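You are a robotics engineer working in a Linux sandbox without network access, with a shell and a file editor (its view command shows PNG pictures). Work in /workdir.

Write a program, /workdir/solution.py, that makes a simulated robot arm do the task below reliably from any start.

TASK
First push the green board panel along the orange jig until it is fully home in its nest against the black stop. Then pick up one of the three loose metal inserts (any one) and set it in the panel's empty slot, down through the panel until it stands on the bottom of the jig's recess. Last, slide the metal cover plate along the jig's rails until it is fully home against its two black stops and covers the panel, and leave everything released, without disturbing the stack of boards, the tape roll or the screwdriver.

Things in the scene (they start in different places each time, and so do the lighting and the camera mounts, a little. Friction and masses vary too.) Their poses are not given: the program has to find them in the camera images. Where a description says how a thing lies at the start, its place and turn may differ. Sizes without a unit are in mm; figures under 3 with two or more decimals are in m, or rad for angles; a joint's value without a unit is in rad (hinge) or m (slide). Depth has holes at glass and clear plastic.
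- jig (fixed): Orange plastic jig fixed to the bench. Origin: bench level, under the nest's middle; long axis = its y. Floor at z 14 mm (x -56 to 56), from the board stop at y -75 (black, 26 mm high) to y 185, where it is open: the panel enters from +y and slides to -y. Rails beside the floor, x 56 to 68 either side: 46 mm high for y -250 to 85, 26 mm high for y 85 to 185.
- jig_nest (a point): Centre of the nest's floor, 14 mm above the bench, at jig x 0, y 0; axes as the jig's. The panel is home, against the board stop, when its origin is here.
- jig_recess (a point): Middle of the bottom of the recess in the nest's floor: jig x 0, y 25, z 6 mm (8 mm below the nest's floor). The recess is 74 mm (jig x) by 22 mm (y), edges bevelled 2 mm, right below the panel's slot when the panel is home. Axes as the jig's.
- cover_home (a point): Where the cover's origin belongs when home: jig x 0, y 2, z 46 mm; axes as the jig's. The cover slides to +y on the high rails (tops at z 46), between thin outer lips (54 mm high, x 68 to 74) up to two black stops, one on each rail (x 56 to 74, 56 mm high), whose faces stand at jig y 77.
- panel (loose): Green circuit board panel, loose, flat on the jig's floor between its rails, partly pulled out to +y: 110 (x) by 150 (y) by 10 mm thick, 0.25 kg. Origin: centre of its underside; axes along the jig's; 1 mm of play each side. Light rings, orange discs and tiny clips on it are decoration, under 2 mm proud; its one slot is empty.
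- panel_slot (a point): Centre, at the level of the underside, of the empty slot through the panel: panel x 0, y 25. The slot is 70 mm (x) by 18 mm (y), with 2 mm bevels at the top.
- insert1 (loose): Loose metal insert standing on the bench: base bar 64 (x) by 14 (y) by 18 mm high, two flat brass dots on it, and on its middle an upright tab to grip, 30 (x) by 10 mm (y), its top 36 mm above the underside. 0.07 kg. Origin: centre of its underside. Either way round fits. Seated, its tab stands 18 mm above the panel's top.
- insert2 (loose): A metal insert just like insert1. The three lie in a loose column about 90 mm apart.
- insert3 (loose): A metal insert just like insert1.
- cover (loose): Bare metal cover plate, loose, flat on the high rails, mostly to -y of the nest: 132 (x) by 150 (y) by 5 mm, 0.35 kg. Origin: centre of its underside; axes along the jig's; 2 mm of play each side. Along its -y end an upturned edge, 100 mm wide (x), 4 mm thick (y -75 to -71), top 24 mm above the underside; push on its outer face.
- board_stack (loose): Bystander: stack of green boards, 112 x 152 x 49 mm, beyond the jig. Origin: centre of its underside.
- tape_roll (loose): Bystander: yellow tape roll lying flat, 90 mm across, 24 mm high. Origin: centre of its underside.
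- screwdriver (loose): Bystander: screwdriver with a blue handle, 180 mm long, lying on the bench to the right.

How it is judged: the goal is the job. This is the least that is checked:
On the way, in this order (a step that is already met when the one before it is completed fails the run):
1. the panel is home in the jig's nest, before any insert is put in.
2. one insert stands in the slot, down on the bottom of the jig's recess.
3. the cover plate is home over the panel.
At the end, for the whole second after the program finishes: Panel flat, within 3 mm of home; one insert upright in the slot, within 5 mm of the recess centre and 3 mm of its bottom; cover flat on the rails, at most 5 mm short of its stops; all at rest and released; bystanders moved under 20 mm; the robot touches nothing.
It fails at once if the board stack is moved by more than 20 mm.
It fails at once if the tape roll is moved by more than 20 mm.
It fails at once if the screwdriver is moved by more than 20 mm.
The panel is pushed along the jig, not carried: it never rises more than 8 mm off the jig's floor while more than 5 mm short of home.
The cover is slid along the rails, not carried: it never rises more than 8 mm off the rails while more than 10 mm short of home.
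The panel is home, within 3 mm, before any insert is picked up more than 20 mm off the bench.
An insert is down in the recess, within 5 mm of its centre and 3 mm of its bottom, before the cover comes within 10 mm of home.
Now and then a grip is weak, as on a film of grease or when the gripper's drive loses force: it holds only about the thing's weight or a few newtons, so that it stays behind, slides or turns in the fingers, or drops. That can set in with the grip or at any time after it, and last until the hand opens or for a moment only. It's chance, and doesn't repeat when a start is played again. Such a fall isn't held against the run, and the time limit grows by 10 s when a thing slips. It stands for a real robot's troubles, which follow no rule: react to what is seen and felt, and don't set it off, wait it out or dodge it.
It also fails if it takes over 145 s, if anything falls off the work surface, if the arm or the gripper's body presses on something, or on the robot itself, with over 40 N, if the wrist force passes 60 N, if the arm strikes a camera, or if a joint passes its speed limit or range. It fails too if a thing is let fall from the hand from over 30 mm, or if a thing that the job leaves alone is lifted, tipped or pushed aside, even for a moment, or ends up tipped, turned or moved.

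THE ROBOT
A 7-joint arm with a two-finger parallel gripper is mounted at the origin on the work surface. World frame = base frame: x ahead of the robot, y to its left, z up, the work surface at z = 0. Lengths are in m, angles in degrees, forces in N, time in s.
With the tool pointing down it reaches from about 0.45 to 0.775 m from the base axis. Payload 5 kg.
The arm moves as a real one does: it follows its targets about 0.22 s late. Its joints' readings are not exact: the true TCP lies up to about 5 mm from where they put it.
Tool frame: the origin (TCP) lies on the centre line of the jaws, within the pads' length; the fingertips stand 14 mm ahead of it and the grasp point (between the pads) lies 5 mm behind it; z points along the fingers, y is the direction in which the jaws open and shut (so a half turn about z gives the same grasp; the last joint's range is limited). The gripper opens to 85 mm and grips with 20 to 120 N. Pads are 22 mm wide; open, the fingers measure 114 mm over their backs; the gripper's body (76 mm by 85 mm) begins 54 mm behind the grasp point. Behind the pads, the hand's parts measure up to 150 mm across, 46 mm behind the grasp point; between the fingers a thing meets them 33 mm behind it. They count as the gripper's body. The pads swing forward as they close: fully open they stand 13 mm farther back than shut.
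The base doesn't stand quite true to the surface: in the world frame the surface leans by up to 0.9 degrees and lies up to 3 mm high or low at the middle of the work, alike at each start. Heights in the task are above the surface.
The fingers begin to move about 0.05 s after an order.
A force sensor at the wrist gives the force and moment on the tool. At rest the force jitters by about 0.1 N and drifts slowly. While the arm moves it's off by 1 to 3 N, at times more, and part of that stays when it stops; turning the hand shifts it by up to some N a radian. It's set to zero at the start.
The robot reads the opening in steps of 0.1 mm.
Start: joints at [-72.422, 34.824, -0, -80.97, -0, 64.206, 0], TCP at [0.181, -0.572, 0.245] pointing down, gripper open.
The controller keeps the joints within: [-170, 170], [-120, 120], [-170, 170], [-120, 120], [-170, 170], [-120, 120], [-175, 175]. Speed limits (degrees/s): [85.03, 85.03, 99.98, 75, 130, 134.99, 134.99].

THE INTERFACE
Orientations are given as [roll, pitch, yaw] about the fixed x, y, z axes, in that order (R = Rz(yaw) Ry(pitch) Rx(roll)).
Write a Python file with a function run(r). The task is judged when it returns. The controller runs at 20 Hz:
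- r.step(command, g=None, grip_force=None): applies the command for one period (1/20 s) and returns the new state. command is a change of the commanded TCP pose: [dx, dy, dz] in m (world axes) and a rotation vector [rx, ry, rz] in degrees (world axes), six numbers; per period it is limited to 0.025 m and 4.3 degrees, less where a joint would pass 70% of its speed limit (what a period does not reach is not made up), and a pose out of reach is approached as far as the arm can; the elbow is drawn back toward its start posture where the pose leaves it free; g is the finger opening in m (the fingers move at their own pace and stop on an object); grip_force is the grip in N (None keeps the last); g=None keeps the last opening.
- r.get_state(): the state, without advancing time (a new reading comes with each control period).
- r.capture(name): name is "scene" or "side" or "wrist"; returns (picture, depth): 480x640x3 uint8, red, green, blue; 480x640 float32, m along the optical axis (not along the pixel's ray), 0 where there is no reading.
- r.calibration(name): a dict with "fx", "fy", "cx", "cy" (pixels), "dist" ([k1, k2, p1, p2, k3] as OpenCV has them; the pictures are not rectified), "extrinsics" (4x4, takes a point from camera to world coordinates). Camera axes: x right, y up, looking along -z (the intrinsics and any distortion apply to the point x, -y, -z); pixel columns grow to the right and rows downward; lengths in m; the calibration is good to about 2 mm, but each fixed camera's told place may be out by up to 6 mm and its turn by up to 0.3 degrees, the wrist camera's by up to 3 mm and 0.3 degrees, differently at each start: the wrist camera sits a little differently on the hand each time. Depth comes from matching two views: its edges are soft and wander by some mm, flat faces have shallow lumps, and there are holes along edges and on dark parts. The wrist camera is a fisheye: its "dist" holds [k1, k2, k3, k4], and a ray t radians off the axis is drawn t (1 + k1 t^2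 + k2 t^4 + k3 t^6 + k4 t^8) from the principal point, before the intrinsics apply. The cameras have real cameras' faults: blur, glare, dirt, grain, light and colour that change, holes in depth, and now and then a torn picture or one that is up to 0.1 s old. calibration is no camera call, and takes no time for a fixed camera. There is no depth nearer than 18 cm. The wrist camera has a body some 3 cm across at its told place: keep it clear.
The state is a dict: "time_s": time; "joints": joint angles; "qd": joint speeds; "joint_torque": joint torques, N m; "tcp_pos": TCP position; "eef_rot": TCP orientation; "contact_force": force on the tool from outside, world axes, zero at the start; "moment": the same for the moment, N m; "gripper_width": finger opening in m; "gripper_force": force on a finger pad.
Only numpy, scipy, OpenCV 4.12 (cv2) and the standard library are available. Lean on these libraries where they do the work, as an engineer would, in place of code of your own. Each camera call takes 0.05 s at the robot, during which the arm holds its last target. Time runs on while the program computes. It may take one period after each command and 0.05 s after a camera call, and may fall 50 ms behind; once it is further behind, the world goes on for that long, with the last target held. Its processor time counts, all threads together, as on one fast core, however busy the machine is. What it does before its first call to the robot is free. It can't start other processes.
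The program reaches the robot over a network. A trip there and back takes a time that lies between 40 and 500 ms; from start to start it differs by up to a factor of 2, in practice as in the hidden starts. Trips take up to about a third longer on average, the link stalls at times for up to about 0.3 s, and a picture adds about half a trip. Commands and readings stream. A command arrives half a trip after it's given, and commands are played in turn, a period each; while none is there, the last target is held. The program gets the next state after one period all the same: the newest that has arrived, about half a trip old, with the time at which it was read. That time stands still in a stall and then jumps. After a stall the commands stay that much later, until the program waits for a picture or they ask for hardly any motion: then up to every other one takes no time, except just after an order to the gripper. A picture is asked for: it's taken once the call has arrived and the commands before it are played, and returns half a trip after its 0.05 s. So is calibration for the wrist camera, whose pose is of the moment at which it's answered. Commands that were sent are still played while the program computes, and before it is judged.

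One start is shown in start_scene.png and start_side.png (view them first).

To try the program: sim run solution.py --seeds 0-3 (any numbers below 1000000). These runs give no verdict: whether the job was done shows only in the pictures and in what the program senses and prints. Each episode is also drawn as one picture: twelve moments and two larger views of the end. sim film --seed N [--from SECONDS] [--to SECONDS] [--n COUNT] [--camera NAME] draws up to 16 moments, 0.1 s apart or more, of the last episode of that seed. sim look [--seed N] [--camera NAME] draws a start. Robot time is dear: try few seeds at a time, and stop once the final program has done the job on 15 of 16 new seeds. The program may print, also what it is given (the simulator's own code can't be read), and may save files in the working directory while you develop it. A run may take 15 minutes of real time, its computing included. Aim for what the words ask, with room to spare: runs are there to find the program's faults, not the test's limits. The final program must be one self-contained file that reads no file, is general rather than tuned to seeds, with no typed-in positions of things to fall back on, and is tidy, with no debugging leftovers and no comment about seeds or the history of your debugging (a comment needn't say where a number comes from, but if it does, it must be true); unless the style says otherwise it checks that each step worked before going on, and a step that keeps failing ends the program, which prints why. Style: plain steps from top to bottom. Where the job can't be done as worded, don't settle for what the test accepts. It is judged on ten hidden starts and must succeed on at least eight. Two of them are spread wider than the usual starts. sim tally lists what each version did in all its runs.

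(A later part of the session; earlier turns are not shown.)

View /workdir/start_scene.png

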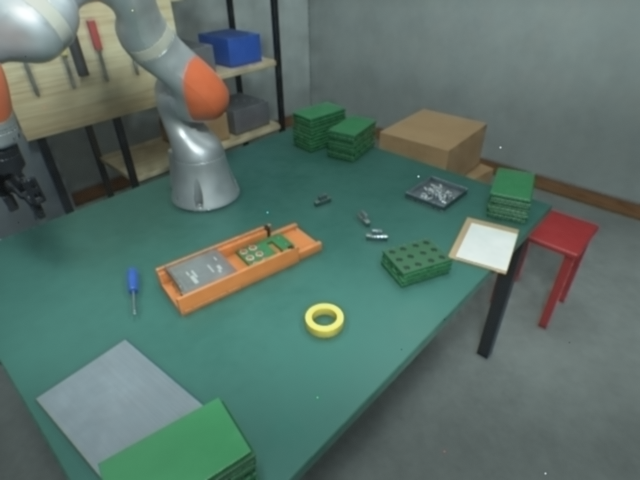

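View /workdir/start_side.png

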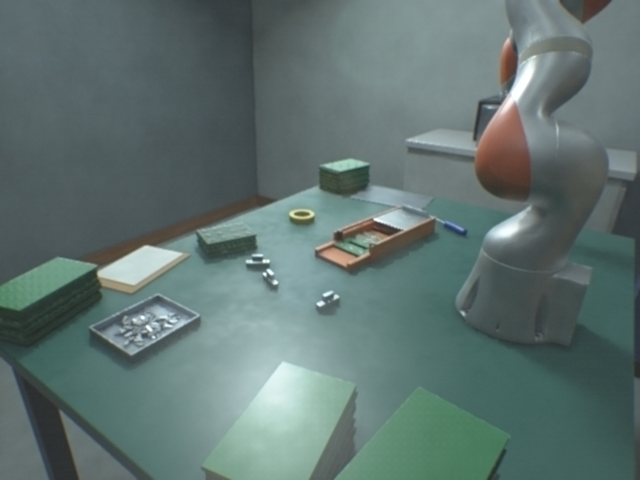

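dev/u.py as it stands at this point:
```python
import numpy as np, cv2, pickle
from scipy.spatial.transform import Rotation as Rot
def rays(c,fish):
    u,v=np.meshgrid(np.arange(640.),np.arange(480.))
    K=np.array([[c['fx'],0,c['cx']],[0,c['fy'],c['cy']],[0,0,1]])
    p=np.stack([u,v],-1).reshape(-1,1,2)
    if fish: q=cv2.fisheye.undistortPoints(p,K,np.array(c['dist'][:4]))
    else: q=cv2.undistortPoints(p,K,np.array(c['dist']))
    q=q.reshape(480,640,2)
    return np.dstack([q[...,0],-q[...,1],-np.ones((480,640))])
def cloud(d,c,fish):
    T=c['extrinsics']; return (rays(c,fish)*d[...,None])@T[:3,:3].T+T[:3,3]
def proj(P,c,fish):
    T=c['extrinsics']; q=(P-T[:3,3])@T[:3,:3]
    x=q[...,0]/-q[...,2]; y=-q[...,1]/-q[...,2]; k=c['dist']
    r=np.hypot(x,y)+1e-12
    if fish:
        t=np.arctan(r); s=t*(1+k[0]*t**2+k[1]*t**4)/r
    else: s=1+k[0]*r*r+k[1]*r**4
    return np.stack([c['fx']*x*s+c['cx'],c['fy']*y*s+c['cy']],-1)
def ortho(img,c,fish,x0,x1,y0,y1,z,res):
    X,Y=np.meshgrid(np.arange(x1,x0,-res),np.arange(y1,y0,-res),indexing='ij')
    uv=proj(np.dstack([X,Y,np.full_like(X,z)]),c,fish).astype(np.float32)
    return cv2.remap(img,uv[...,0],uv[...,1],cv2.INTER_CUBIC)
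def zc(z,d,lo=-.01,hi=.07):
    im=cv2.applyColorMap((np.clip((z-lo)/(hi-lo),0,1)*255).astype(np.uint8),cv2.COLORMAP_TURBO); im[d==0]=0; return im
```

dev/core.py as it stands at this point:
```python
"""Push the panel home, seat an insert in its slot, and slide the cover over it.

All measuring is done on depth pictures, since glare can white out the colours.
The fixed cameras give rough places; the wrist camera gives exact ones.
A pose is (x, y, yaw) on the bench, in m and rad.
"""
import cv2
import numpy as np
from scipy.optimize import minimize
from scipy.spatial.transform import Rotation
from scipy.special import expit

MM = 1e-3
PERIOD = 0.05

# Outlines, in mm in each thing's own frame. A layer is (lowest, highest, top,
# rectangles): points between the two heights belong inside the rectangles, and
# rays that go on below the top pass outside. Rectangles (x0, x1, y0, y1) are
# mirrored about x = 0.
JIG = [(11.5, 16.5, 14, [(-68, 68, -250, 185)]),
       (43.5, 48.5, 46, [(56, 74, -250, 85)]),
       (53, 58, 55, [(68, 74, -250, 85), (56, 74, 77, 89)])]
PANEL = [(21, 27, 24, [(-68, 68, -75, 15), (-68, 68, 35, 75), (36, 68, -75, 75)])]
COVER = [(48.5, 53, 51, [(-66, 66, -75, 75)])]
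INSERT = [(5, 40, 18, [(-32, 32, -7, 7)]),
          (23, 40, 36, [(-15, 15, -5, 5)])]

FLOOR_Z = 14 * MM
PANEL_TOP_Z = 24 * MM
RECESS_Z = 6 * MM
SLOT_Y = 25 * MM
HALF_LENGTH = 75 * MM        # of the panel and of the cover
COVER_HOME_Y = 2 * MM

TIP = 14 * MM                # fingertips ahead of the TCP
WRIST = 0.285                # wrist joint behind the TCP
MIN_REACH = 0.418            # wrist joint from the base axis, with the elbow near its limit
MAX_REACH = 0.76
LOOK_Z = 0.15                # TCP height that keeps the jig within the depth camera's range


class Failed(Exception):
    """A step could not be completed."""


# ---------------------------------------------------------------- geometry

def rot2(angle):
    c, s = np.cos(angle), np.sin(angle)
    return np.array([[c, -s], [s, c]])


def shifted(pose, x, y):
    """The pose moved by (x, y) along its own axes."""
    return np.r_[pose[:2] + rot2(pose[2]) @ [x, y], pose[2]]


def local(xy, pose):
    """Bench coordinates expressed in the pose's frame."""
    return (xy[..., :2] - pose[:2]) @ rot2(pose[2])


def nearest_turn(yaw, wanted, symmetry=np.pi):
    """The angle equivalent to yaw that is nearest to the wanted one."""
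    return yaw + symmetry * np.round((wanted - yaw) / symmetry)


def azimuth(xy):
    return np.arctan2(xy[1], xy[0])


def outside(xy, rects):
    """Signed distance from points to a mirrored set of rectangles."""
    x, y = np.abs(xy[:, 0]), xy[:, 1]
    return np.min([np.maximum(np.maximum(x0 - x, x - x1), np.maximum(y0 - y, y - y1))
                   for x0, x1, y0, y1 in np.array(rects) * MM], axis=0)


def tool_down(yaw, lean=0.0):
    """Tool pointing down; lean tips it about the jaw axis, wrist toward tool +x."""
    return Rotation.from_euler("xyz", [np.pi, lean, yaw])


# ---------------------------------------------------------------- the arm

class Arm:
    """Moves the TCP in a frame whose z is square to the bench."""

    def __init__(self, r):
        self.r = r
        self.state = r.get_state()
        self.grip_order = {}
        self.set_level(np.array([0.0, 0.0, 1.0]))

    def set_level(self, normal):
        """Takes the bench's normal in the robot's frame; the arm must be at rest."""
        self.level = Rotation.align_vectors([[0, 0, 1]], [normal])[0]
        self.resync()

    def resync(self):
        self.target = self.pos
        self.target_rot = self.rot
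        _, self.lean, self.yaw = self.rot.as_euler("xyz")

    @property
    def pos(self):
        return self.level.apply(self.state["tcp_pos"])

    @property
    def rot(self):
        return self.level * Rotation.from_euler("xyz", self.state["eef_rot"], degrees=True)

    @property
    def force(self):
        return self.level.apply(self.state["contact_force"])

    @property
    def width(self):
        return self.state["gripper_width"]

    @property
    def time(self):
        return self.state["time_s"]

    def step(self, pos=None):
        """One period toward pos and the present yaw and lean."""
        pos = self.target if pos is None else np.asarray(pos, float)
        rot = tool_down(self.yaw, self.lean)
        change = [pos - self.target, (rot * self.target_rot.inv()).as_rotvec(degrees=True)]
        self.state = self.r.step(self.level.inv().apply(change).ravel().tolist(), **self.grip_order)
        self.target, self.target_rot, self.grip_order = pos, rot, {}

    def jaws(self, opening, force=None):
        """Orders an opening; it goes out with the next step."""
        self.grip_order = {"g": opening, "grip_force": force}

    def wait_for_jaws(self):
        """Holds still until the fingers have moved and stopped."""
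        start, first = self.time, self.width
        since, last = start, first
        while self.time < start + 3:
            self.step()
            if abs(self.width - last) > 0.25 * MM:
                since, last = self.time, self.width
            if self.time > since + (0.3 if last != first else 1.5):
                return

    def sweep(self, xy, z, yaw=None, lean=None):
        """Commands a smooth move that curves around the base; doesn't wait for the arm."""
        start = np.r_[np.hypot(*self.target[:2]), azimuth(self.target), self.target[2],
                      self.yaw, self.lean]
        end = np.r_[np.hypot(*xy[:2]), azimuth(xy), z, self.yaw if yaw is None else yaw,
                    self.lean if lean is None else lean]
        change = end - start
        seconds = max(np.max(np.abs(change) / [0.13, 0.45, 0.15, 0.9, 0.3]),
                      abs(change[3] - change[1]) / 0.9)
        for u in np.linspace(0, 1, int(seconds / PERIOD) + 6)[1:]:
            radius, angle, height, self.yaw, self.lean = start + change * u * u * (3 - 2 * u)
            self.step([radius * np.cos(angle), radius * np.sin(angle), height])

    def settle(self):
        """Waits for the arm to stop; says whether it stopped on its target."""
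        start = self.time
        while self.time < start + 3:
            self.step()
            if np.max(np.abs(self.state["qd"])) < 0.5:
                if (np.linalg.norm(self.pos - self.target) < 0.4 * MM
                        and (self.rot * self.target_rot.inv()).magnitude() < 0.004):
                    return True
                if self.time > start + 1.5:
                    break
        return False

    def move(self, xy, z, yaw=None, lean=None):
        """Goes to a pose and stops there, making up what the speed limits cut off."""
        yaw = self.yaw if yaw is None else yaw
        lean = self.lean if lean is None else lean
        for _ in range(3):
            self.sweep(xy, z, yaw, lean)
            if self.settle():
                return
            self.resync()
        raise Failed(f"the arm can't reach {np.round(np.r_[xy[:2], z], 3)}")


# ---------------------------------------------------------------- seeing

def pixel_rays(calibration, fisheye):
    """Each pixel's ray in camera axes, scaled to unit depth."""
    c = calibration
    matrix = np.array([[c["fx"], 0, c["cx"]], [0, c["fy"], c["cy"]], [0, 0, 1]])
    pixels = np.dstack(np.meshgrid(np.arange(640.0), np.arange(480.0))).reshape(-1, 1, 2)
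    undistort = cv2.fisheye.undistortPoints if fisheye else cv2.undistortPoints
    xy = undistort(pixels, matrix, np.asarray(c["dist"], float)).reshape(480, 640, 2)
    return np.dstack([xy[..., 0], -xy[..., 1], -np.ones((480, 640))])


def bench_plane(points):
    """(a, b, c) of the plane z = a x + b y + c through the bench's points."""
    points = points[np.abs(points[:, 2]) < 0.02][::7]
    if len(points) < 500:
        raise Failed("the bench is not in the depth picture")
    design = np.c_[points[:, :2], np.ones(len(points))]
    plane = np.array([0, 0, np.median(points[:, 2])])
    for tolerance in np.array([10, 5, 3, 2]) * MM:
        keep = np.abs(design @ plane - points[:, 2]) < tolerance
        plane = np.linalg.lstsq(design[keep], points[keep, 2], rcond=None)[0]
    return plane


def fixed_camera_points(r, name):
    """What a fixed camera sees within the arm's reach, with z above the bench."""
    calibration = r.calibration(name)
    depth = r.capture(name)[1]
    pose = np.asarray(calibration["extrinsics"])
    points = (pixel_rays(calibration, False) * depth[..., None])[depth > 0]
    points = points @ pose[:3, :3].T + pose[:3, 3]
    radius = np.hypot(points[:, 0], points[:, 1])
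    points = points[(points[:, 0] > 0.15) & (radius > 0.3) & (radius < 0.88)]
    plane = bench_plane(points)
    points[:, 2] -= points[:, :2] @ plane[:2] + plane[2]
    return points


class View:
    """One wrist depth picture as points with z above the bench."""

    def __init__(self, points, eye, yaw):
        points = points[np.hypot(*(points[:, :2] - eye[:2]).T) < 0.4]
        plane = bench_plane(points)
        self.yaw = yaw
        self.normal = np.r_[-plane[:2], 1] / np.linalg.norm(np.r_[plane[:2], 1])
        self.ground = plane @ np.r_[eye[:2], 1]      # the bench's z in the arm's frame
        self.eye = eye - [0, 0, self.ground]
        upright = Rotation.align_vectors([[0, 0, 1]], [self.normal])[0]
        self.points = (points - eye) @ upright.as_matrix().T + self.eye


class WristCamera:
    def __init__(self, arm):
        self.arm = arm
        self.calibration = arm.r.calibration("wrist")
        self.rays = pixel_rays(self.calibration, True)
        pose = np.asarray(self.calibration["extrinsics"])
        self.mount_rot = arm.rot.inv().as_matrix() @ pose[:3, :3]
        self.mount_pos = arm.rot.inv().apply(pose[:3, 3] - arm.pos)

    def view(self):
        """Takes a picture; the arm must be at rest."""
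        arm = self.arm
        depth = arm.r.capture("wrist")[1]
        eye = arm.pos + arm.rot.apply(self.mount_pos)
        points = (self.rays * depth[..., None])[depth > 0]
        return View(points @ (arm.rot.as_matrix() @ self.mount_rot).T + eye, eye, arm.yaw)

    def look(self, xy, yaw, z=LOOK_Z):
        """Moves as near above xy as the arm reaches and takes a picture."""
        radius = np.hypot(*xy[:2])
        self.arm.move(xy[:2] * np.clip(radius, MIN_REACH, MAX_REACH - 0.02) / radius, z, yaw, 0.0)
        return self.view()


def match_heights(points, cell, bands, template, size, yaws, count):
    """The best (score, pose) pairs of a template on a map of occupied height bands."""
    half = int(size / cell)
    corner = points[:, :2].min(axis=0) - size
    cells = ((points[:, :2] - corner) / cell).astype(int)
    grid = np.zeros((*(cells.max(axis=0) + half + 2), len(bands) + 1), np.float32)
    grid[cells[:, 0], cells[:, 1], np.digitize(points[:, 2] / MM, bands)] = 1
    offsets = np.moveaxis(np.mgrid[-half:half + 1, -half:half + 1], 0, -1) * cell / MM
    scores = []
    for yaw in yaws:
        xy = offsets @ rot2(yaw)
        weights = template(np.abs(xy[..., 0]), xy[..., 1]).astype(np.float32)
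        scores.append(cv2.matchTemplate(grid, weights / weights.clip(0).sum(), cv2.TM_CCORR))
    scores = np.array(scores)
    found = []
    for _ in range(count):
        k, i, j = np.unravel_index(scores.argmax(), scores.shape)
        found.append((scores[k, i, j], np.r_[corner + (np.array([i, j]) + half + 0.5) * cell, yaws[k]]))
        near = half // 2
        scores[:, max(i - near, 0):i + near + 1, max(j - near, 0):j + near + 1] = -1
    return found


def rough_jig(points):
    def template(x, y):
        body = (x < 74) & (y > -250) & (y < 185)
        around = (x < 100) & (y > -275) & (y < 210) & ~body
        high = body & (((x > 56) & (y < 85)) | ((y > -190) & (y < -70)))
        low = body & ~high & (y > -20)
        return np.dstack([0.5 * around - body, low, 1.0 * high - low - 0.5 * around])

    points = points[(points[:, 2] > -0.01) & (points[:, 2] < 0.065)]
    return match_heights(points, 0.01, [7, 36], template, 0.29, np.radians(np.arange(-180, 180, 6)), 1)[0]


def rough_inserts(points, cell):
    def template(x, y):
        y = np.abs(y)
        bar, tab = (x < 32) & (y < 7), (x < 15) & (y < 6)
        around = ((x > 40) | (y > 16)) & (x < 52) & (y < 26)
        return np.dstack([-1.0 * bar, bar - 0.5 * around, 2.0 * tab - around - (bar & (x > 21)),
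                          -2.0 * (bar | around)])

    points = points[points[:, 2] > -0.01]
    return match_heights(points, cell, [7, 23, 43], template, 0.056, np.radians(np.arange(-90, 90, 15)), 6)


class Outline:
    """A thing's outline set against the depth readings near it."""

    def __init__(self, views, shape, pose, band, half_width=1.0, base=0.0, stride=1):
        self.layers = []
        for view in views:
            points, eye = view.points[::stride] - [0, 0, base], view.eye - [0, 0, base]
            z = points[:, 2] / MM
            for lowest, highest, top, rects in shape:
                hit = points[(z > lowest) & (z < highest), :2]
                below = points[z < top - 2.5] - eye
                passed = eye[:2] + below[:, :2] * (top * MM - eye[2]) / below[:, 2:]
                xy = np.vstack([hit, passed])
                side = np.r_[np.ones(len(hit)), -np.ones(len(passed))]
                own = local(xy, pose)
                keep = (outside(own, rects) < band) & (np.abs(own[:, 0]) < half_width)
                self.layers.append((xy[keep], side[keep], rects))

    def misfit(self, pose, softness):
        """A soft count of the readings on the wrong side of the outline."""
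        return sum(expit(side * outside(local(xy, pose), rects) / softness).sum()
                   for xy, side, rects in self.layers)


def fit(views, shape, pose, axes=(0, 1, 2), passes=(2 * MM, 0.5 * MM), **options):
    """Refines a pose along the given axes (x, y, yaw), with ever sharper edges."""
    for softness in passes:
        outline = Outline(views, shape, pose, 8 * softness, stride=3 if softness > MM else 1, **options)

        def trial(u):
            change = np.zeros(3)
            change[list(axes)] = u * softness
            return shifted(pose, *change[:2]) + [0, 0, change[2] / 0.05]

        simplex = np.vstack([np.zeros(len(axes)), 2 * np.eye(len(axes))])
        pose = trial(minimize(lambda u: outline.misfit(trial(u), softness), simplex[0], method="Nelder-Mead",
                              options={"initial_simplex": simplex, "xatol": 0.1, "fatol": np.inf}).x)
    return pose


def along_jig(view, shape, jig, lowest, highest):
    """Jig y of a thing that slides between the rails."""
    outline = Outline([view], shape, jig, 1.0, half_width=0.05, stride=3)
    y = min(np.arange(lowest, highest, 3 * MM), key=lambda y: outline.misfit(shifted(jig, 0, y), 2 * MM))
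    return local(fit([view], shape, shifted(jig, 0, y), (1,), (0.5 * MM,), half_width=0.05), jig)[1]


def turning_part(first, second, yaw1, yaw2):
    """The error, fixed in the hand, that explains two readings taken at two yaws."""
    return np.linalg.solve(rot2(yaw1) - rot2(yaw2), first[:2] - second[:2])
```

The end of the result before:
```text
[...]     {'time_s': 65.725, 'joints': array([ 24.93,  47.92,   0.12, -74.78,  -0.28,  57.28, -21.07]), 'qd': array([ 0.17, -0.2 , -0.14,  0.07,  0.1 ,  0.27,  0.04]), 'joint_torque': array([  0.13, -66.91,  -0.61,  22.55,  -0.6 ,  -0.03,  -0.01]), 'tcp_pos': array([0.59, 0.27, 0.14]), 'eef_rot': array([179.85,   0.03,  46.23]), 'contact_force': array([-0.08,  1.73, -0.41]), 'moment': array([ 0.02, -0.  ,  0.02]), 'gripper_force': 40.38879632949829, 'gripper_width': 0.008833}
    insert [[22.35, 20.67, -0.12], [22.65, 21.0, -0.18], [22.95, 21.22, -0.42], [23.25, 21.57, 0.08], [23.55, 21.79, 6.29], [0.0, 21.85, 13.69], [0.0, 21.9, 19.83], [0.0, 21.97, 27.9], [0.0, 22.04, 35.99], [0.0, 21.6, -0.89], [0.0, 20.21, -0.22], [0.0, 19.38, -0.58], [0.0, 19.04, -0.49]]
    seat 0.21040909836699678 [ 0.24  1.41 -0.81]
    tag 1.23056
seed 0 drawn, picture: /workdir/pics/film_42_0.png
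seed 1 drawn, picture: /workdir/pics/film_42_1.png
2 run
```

```bash
cd /workdir/dev; cat > v4.py <<'E'
from u import *
rows=[]
for tag in ('1.22791','1.23056'):
    log,caps,cal=pickle.load(open('/workdir/data/r_%s.pkl'%tag,'rb'))
    if tag=='1.22791':
        for c,g,s in log[-14:]: print(round(s['time_s'],2),round(c[2]*1e3,2),round(s['tcp_pos'][2]*1e3,2),s['contact_force'].round(1),s['gripper_width'])
    W=[c for c in caps if c[0]=='wrist'];print(len(W))
    for i in (4,6,7,9,10):
        im,d=W[i][1];dd=cv2.applyColorMap((np.clip((d-.17)/.15,0,1)*255).astype(np.uint8),cv2.COLORMAP_TURBO);dd[d==0]=0
        rows.append(cv2.resize(np.hstack([im[170:370,220:460,::-1],dd[170:370,220:460]]),None,fx=1.8,fy=1.8,interpolation=cv2.INTER_NEAREST))
cv2.imwrite('/workdir/pics/a.png',np.hstack([np.vstack(rows[:5]),np.vstack(rows[5:])]))
E
python3 v4.py
```

View /workdir/pics/a.png

View /workdir/pics/film_42_1.png

```text
92.82 -0.15 45.64 [-1.1 -0.  -0.8] 0.008833
92.87 -0.15 45.52 [-1.2 -0.1 -0.7] 0.008833
92.91 -0.15 45.41 [-1.2 -0.2 -0.8] 0.008833
92.95 -0.15 45.29 [-1.4 -0.1 -0.7] 0.008833
93.01 -0.15 45.13 [-1.2 -0.1 -0.7] 0.008833
93.05 -0.15 45.0 [-1.2 -0.2 -0.6] 0.008833
93.12 -0.15 44.81 [-1.2 -0.2 -0.9] 0.008833
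93.14 -0.15 44.74 [-1.1 -0.2 -0.7] 0.008833
93.19 -0.15 44.59 [-1.  -0.2 -0.9] 0.008833
93.26 -0.15 44.44 [-2.8 -0.   8. ] 0.008833
93.31 5.5 44.4 [-4.3 -0.3 13.9] 0.008833
93.35 0.0 44.37 [-5.7  0.1 19.4] 0.008833
93.38 0.0 44.34 [-6.8 -0.1 23.4] 0.008833
93.46 0.0 44.29 [-9.5  0.1 33.1] 0.008833
11
12
```

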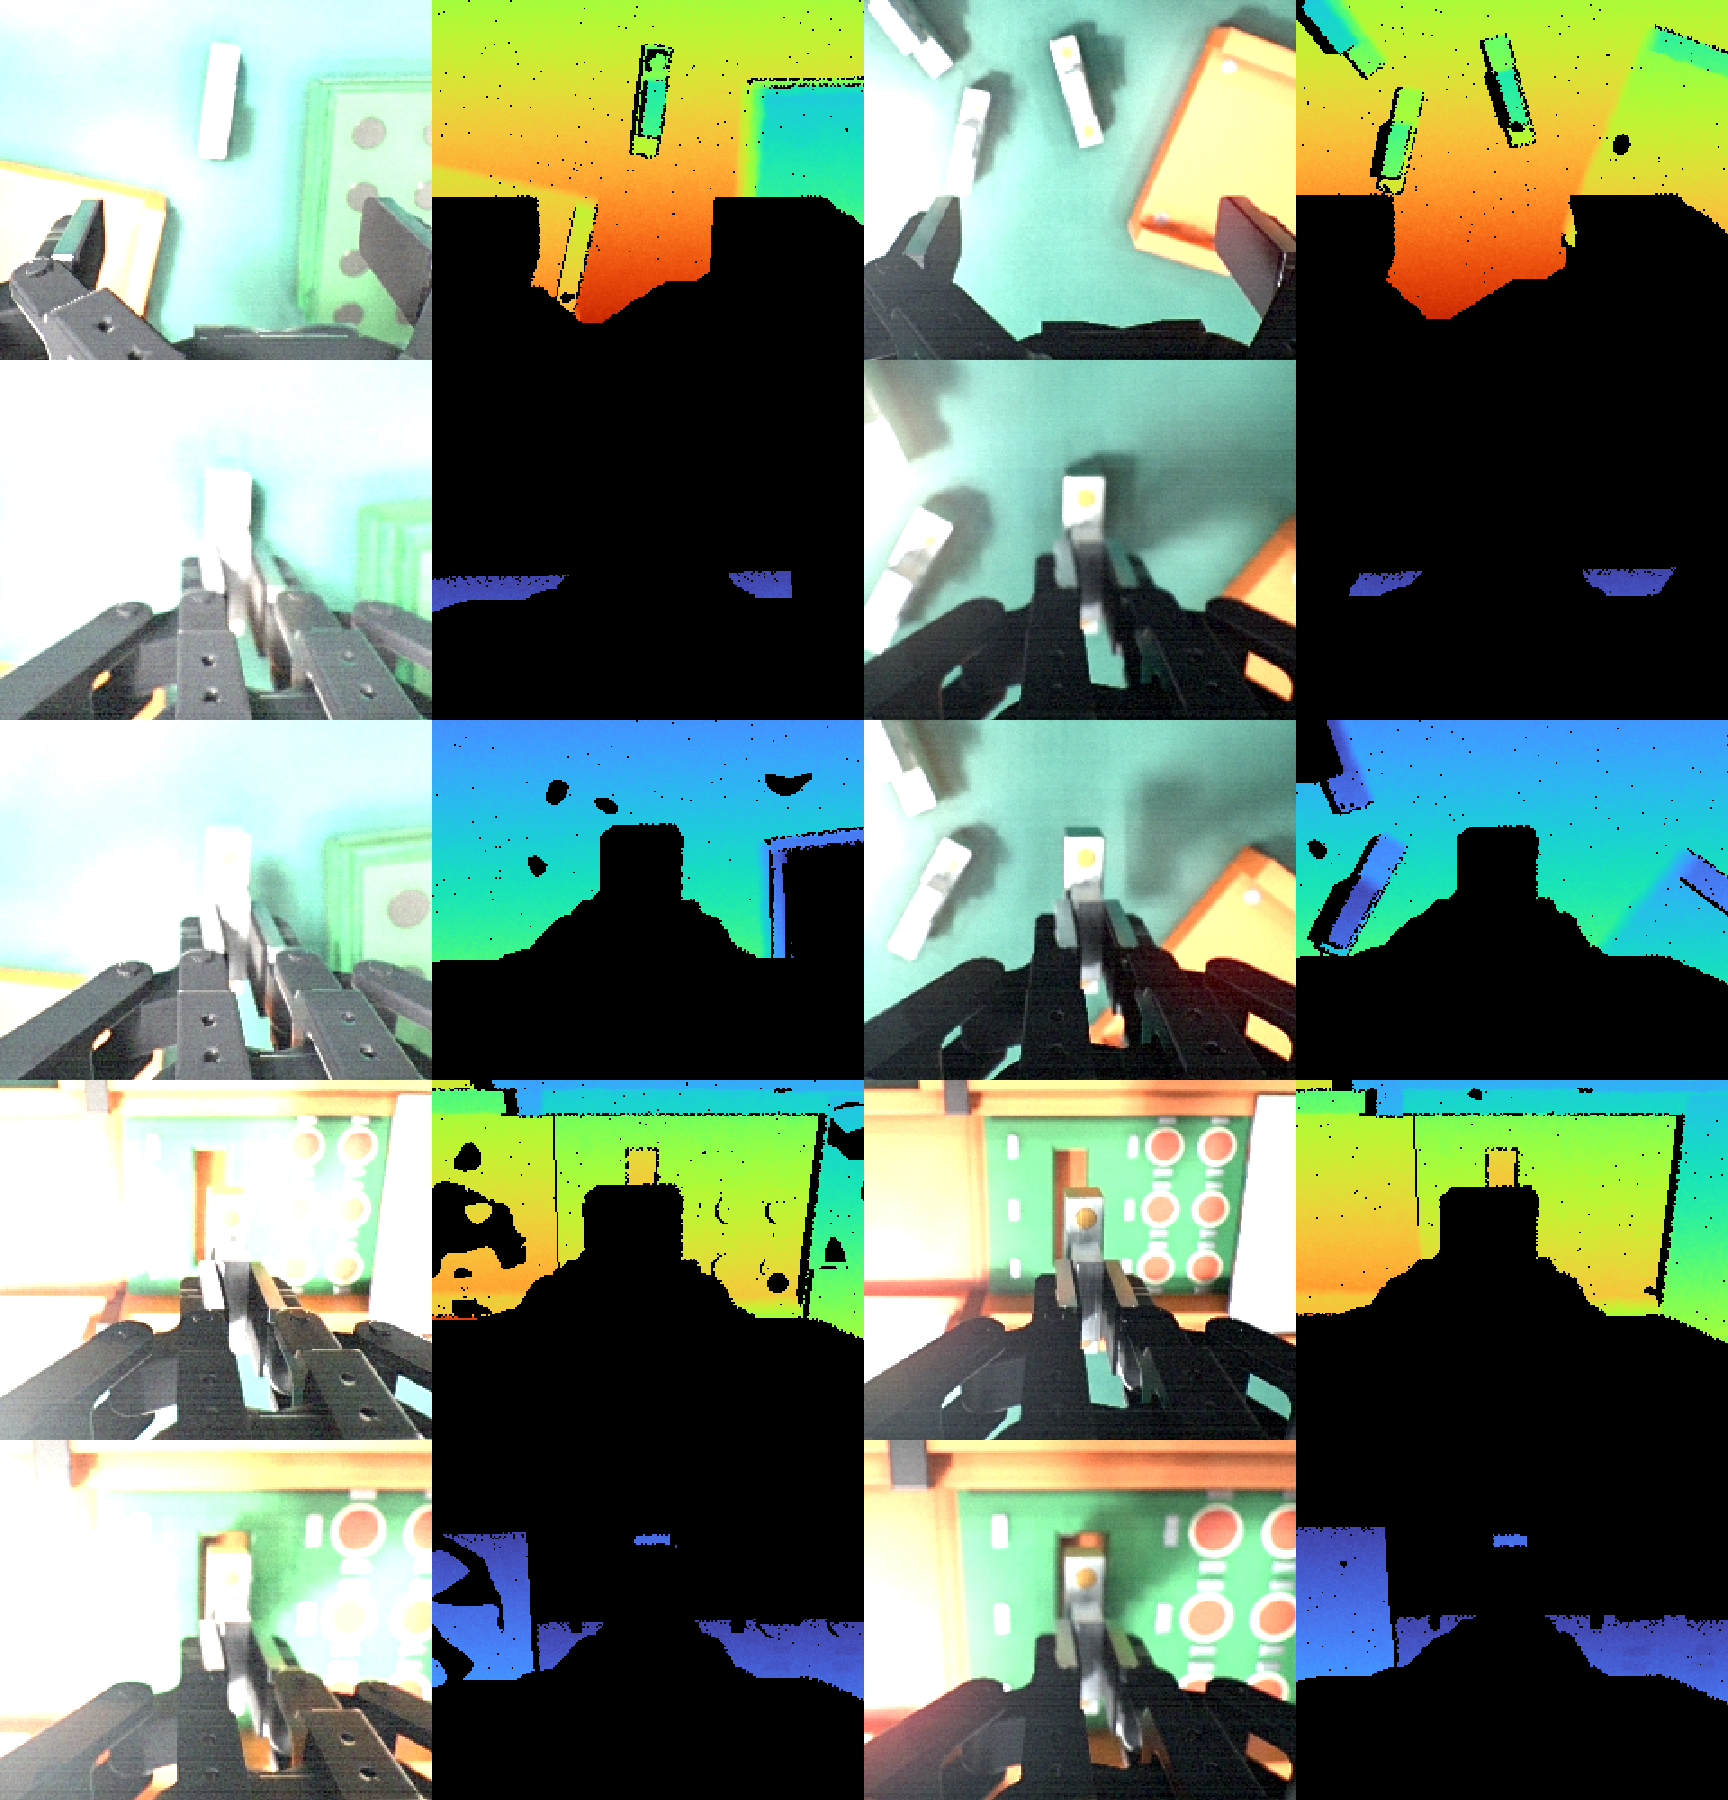

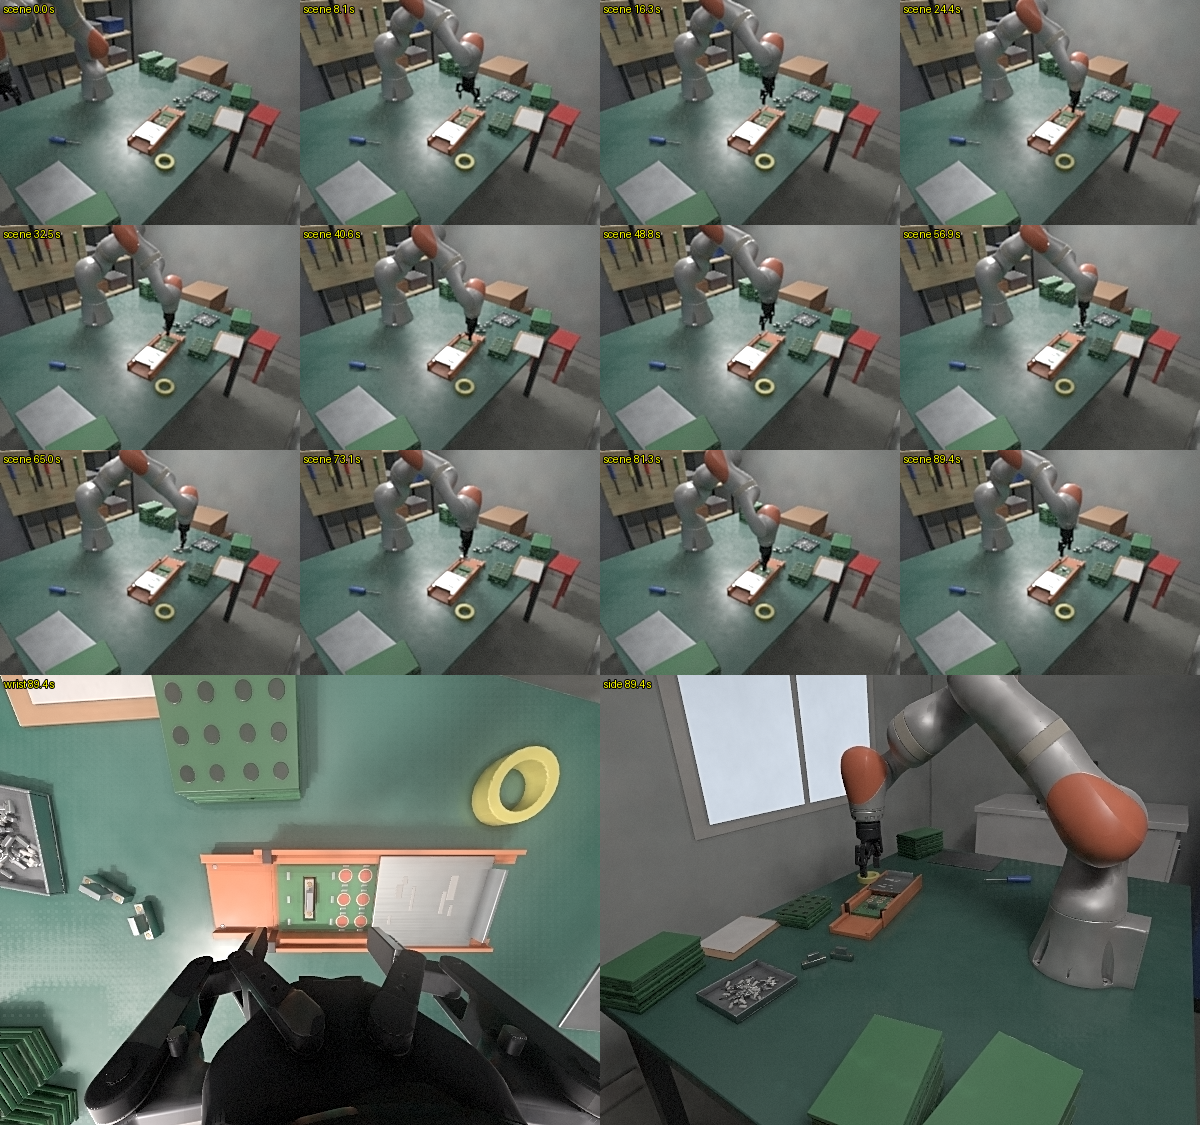

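```bash
cd /workdir/dev; python3 - <<'E'
s=open('core.py').read()
s=s.replace('''TIP = 14 * MM                # fingertips ahead of the TCP
''','''TAB_TOP = 36 * MM            # above the insert's underside
TAB_GRIP = 22 * MM           # fingertips above the insert's underside

TIP = 14 * MM                # fingertips ahead of the TCP
PAD = 11 * MM                # half the width of a pad
FINGER = 6.5 * MM            # thickness of a fingertip
WIDE, NARROW = 85 * MM, 28 * MM
GRIP_FORCE = 20              # low, so that an insert that meets something slides in the pads
''')
s=s.replace('''within the depth camera's range
''','''within the depth camera's range
CARRY_Z = 0.11               # TCP height at which a held insert clears the jig
''')
s=s.replace('''        raise Failed(f"the arm can't reach {np.round(np.r_[xy[:2], z], 3)}")
''','''        raise Failed(f"the arm can't reach {np.round(np.r_[xy[:2], z], 3)}")

    def feel(self, xy, z, lead, limit):
        """Moves straight until the force changes by limit; says whether it did.

        The target never runs more than lead ahead of the last position read,
        which bounds the force however late the readings come.
        """
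        start, rest, deadline = self.target, self.force, self.time + 30
        length = np.linalg.norm(np.r_[xy[:2], z] - start)
        direction = (np.r_[xy[:2], z] - start) / length
        sent = 0.0
        while self.time < deadline:
            done = (self.pos - start) @ direction
            if np.linalg.norm(self.force - rest) > limit:
                self.step(start + direction * (done - 0.1 * MM))
                return True
            if done > length - 0.2 * MM:
                return False
            sent = max(sent, min(length, done + lead, sent + lead / 10))
            self.step(start + direction * sent)
        raise Failed("the arm makes no headway")
''')
s=s.replace('''        return self.view()

''','''        return self.view()

    def held_shift(self):
        """How far the held insert's near end is from where it was gripped, or None if hidden.

        The insert is too near for depth, so it shows as a hole against the background.
        """
        arm = self.arm
        corner = tool_down(0, arm.lean).inv().apply([32 * MM, 0, -TAB_GRIP - TIP])
        seen = (corner - self.mount_pos) @ self.mount_rot
        row, column = np.unravel_index(np.argmin(np.linalg.norm(
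            self.rays - seen / -seen[2], axis=2)), self.rays.shape[:2])
        hole = (arm.r.capture("wrist")[1] == 0).astype(np.uint8)
        hole = cv2.morphologyEx(hole, cv2.MORPH_OPEN, np.ones((3, 7), np.uint8))
        strip = hole[row + 50:row - 40:-1, column - 22:column + 6]
        lengths = np.cumprod(strip, axis=0).sum(axis=0)
        if np.percentile(lengths, 30) > 80:
            return None
        return (np.percentile(lengths, 30) - 50.5) * -seen[2] / self.calibration["fy"]

''')
open('core2.py','w').write(s)
E
cat > job.py <<'E'


def is_upright_insert(view, pose, base=0.0):
    """Whether the readings around a pose are those of an insert standing at height base."""
    xy, z = local(view.points, pose), view.points[:, 2] - base
    distance = outside(xy, INSERT[0][3])
    body = np.sum((z > 6 * MM) & (distance < 3 * MM))
    tab = np.sum((np.abs(z - TAB_TOP) < 2.5 * MM) & (outside(xy, INSERT[1][3]) < MM))
    too_high = np.sum((z > TAB_TOP + 3 * MM) & (distance < 0))
    through = np.sum((z < 4 * MM) & (distance < -2.5 * MM))
    return tab >= 30 and too_high + through < 0.05 * body


def room_for_fingers(view, pose, opening, tip_z):
    """Free distance around two fingers lowered to tip_z, counted up to 20 mm."""
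    xy = local(view.points[view.points[:, 2] > tip_z - 3 * MM], pose)
    inner, outer = opening / 2 / MM, opening / 2 / MM + 12
    distance = outside(xy, [(-12, 12, inner, outer), (-12, 12, -outer, -inner)])
    distance = distance[(np.abs(xy[:, 1]) > opening / 2 - 2 * MM) | (np.abs(xy[:, 0]) > 40 * MM)]
    return min(np.sort(np.r_[distance, np.ones(8)])[7], 20 * MM)


# ---------------------------------------------------------------- the job

class Job:
    def __init__(self, r):
        self.arm = Arm(r)
        self.camera = WristCamera(self.arm)

    def survey(self):
        """Finds the jig and likely inserts roughly, with the fixed cameras."""
        points = np.vstack([fixed_camera_points(self.arm.r, name) for name in ("scene", "side")])
        score, self.jig = rough_jig(points)
        if score < 0.4:
            raise Failed("the fixed cameras don't show the jig")
        self.insert_spots = [pose for _, pose in rough_inserts(points, 4 * MM)]
        self.yaw = nearest_turn(self.jig[2], azimuth(self.jig))

    def calibrate(self):
        """Sees the panel at two turns of the hand, which reveals the wrist camera's errors."""
        views, panels, spot = [], [], shifted(self.jig, 0, 50 * MM)
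        for yaw in (self.yaw - np.pi / 2, self.yaw):
            views.append(self.camera.look(spot, yaw))
            self.jig = fit(views[-1:], JIG, self.jig, passes=(4 * MM, 2 * MM, 0.5 * MM))
            panels.append(shifted(self.jig, 0, along_jig(views[-1], PANEL, self.jig, -0.01, 0.14)))
        yaws = [view.yaw for view in views]
        offset = turning_part(*panels, *yaws)
        tilt = turning_part(*[view.normal for view in views], *yaws)
        print("cal", offset * 1e3, np.degrees(tilt), self.arm.time)
        if np.linalg.norm(offset) > 7 * MM:
            raise Failed("two views of the jig disagree")
        self.camera.mount_pos -= [offset[0], -offset[1], 0]
        self.arm.set_level(views[1].normal - np.r_[rot2(yaws[1]) @ tilt, 0])
        self.measure(self.camera.view())
        self.yaw = nearest_turn(self.jig[2], self.yaw)
        nearest = min(np.hypot(*shifted(self.jig, 0, y)[:2]) for y in np.linspace(-0.24, 0.18, 40))
        self.lean = np.arcsin(max(MIN_REACH - nearest, 0) / WRIST)

    def measure(self, view):
        """Takes the places of the jig, the panel and the cover from a view."""
        self.view, self.ground = view, view.ground
        self.jig = fit([view], JIG, self.jig)
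        self.panel_y = along_jig(view, PANEL, self.jig, -0.01, 0.14)
        self.cover_y = along_jig(view, COVER, self.jig, -0.22, 0.02)
        print("measure", self.jig * [1e3, 1e3, 57.3], self.panel_y * 1e3, self.cover_y * 1e3, self.ground * 1e3, self.arm.time)

    def inspect(self, y=SLOT_Y, turn=0.0):
        """Lifts the empty hand and measures the jig from above."""
        self.arm.sweep(self.arm.target, max(self.arm.target[2], CARRY_Z))
        self.arm.jaws(WIDE)
        self.measure(self.camera.look(shifted(self.jig, 0, y), self.yaw + turn))

    def tcp_z(self, tip_z, ground=None):
        """The TCP height that puts the fingertips tip_z above the bench."""
        return (self.ground if ground is None else ground) + tip_z + TIP

    def hover(self, spot, z, yaw):
        """Goes above a spot, then straight down to height z."""
        self.arm.move(spot, CARRY_Z, yaw, self.lean)
        self.arm.move(spot, z)

    def touch_jig(self):
        """Touches the jig behind the panel, to learn how high the fingertips really are."""
        y = self.panel_y + HALF_LENGTH + FINGER + 7 * MM
        spot, height = shifted(self.jig, 0, y), FLOOR_Z
        if y > 183 * MM:
            spot, height = shifted(self.jig, 62 * MM, 150 * MM), 26 * MM
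        expected = self.tcp_z(height) + PAD * np.sin(self.lean)
        self.arm.jaws(0, GRIP_FORCE)
        self.hover(spot, expected + 3.5 * MM, self.yaw)
        if not self.arm.feel(spot, expected - 6 * MM, 0.6 * MM, 3):
            raise Failed("the jig is not felt where it was seen")
        error = self.arm.pos[2] - expected
        print("touch", error * 1e3, self.arm.time)
        self.camera.mount_pos[2] -= error
        self.ground += error
        self.arm.sweep(spot, self.tcp_z(height + 4 * MM))

    def push(self, face_y, home_y, tip_z):
        """Pushes a face along the jig with shut fingers; says whether it met its stop."""
        arm, way, z = self.arm, np.sign(home_y - face_y), self.tcp_z(tip_z)

        def behind(y, gap):
            return shifted(self.jig, 0, y - way * (FINGER + gap))

        start = behind(face_y, 7 * MM)
        if np.linalg.norm(arm.target - np.r_[start[:2], z]) > 2 * MM:
            arm.sweep(arm.target, max(arm.target[2], CARRY_Z))
            arm.jaws(0, GRIP_FORCE)
            self.hover(start, z, self.yaw)
        else:
            arm.settle()
        stopped = (arm.feel(behind(home_y, 4 * MM), z, 20 * MM, 12)
                   or arm.feel(behind(home_y, -5 * MM), z, 1.5 * MM, 5))
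        print("push", stopped, (local(arm.pos, self.jig)[1] - home_y) * 1e3, arm.time)
        arm.sweep(shifted(np.r_[arm.target[:2], self.jig[2]], 0, -way * 6 * MM), z)
        return stopped

    def push_panel_home(self):
        for _ in range(3):
            stopped = self.push(self.panel_y + HALF_LENGTH, HALF_LENGTH, FLOOR_Z + 4 * MM)
            self.inspect()
            if stopped and abs(self.panel_y) < 1.5 * MM:
                return
        raise Failed(f"the panel stays {self.panel_y / MM:.1f} mm from home")

    def push_cover_home(self):
        for _ in range(3):
            stopped = self.push(self.cover_y - HALF_LENGTH, COVER_HOME_Y - HALF_LENGTH, 53 * MM)
            self.inspect(0.0)
            if stopped and abs(self.cover_y - COVER_HOME_Y) < 2.5 * MM:
                return
        raise Failed(f"the cover stays {(COVER_HOME_Y - self.cover_y) / MM:.1f} mm from home")

    def grip_yaw(self, pose):
        """Of the two ways round, the one nearer both the arm's heading and the slot's."""
        return nearest_turn(pose[2], (azimuth(pose) + self.yaw) / 2)

    def best_insert(self, view, spot):
        """The upright insert on the bench that is easiest to take, or None."""
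        choices = []
        for score, pose in rough_inserts(view.points, 3 * MM):
            if score < 0.2 or outside(local(pose[None], self.jig), JIG[0][3])[0] < 0:
                continue
            pose = fit([view], INSERT, pose)
            pose[2] = self.grip_yaw(pose)
            reach = np.hypot(*shifted(pose, WRIST * np.sin(self.lean), 0)[:2])
            room = room_for_fingers(view, pose, NARROW, TAB_GRIP)
            distance = np.linalg.norm(pose[:2] - spot[:2])
            print("  cand", round(score, 2), pose * [1e3, 1e3, 57.3], is_upright_insert(view, pose), room * 1e3)
            if MIN_REACH < reach < MAX_REACH and room > 3 * MM and is_upright_insert(view, pose):
                choices.append((distance - 20 * min(room, 10 * MM), pose))
        return min(choices, key=lambda choice: choice[0])[1] if choices else None

    def find_insert(self):
        """Looks at the likely spots until an insert is seen from straight above."""
        for spot in self.insert_spots:
            yaw = self.grip_yaw(spot)
            for _ in range(3):
                view = self.camera.look(shifted(np.r_[spot[:2], yaw], -20 * MM, 0), yaw)
                pose = self.best_insert(view, spot)
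                if pose is None:
                    break
                if np.linalg.norm(pose[:2] - view.eye[:2]) < 0.1:
                    self.insert_spots.insert(0, pose)
                    return pose, view.ground
                spot, yaw = pose, pose[2]
        raise Failed("no upright insert with room for the fingers is within reach")

    def grip(self, pose, z, opening):
        """Takes hold of a thing and lifts it; says whether something is in the hand."""
        self.arm.jaws(opening)
        self.hover(pose, z, pose[2])
        self.arm.jaws(0, GRIP_FORCE)
        self.arm.wait_for_jaws()
        print("grip", self.arm.width, self.arm.state["gripper_force"], self.arm.time)
        self.arm.move(pose, CARRY_Z)
        return self.arm.width > 5 * MM

    def release(self):
        """Opens the fingers a little and lifts them straight off."""
        self.arm.jaws(min(self.arm.width + 16 * MM, WIDE))
        self.arm.wait_for_jaws()
        self.arm.sweep(self.arm.target, CARRY_Z)
        self.arm.jaws(WIDE)

    def held_true(self):
        """Whether the insert still sits in the fingers as it was gripped."""
        shift = self.camera.held_shift()
        print("held", shift and shift * 1e3, self.arm.width, self.arm.state["gripper_force"], self.arm.time)
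        return 7 * MM < self.arm.width < 12 * MM and (shift is None or abs(shift) < 2 * MM)

    def put_down(self, pose, z):
        """Sets whatever is in the hand down on the bench."""
        if self.arm.width > 5 * MM:
            self.hover(pose, z + 25 * MM, pose[2])
            self.arm.feel(pose, z + MM, 3 * MM, 4)
        self.release()

    def lower_into_slot(self, slot):
        """Lowers the held insert to the recess's bottom; says whether it got there."""
        seated = self.tcp_z(RECESS_Z + TAB_GRIP)
        self.arm.move(slot, seated + 24 * MM)
        if not self.arm.feel(slot, seated + 2 * MM, 4 * MM, 4):
            self.arm.feel(slot, seated - 1.5 * MM, 0.5 * MM, 2)
        print("lowered", (self.arm.pos[2] - seated) * 1e3, self.arm.time)
        return self.arm.pos[2] < seated + 14 * MM

    def seat_insert(self):
        slot = shifted(self.jig, 0, SLOT_Y)
        pose, ground = self.find_insert()
        z = self.tcp_z(TAB_GRIP, ground)
        self.grip(pose, z, NARROW)
        self.held_true()
        self.arm.move(slot, CARRY_Z, self.yaw)
        self.held_true()
        self.lower_into_slot(slot)
        self.release()
        self.inspect()


def run(r):
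    try:
        job = Job(r)
        job.survey()
        job.calibrate()
        job.touch_jig()
        job.push_panel_home()
        job.seat_insert()
        job.push_cover_home()
        print("Done: the panel is home, an insert is seated and the cover is shut.")
    except Failed as reason:
        print("Stopped:", reason)
E
cat > fuse.py <<'E'

np.set_printoptions(precision=2,suppress=True,linewidth=150)
_w=Arm.wait_for_jaws
def _wj(s):
    _w(s)
    if not hasattr(s,'did') and s.width<.012:
        s.did=1;p=s.target.copy();L=[];f0=s.force[2]
        for k in range(1,14):
            for i in range(16 if k>1 else 16): s.step(p-[0,0,.00025*k])
            L.append((k*.25,(p[2]-s.pos[2])*1e3,s.force[2],s.width*1e3,s.state['gripper_force']))
            if s.force[2]>42: break
        print(np.array(L))
        s.move(p,p[2]);s.jaws(.02);_w(s);s.jaws(0,GRIP_FORCE);_w(s)
Arm.wait_for_jaws=_wj
E
cat core2.py job.py fuse.py rec.py > t.py; cd ..; sim run dev/t.py --seeds 2-3
```

```text
seed 2: stopped at 38.38 s: the force at the wrist passed 60 N (38.38 s, 1.17 s of it while the program computed)
  peaks (forces smoothed over 0.04 s; joint_speed as a share of its limit): {'wrist_N': 66.52, 'joint_speed': 0.45}
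  printed:
    cal [-2.02 -0.05] [-0.02  0.18] 15.925
    measure [551.32  31.84 -10.55] 65.4375 -152.87499999999994 1.1228559388984254 15.925
    touch 0.0008320586063932656 25.1
    push True 5.624739222090974 32.175
    measure [551.4   31.82 -10.58] -1.6249999999999922 -152.71874999999994 0.9853985516930772 34.6
    tag 1.24716
seed 3: ran (84.7 s, 1.71 s of it while the program computed)
  peaks (forces smoothed over 0.04 s; joint_speed as a share of its limit): {'wrist_N': 48.36, 'joint_speed': 0.44}
  printed:
    cal [ 0.82 -0.35] [ 0.1  -0.09] 15.9083
    measure [547.57  -8.94   1.96] 51.18749999999999 -130.84374999999991 4.327017894527295 15.9083
    touch -2.8496337645331216 27.5917
    push True 6.300044926350626 33.4417
    measure [547.43  -8.93   1.96] -0.1874999999999964 -130.84374999999991 1.2916723977249116 35.7917
      cand 0.69 [522.16 402.98 -11.16] True 20.0
      cand 0.66 [641.61 271.3   46.79] True 20.0
      cand 0.62 [370.49 234.89  91.04] True 20.0
    [[ 0.25  0.21  0.51  9.92  4.6 ]
     [ 0.5   0.21  7.52  9.32 25.82]
     [ 0.75  0.26 13.15  9.32 26.54]
     [ 1.    0.31 18.53  9.32 27.27]
     [ 1.25  0.36 23.74  9.32 28.  ]
     [ 1.5   0.4  29.45  9.32 28.71]
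     [ 1.75  0.45 35.05  9.32 29.43]
     [ 2.    0.5  40.56  9.32 30.21]
     [ 2.25  0.55 46.9   9.32 31.06]]
    grip 0.009317 23.032764494419098 53.9333
    held -1.747363657984231 0.009317 22.736763954162598 55.4333
    held -1.747363657984231 0.009317 22.735375463962555 59.425
    lowered 0.12718984311069215 68.1333
    measure [547.55  -9.16   1.91] -0.43749999999999806 -130.74999999999994 1.141455691041639 71.25
    push True -13.29589011548464 80.2333
    measure [547.12  -8.48   2.07] -0.9999999999999998 2.2187500000001963 1.4048814071889602 82.4917
    Done: the panel is home, an insert is seated and the cover is shut.
    tag 1.24639
seed 2 drawn, picture: /workdir/pics/film_44_2.png
seed 3 drawn, picture: /workdir/pics/film_44_3.png
2 run
```

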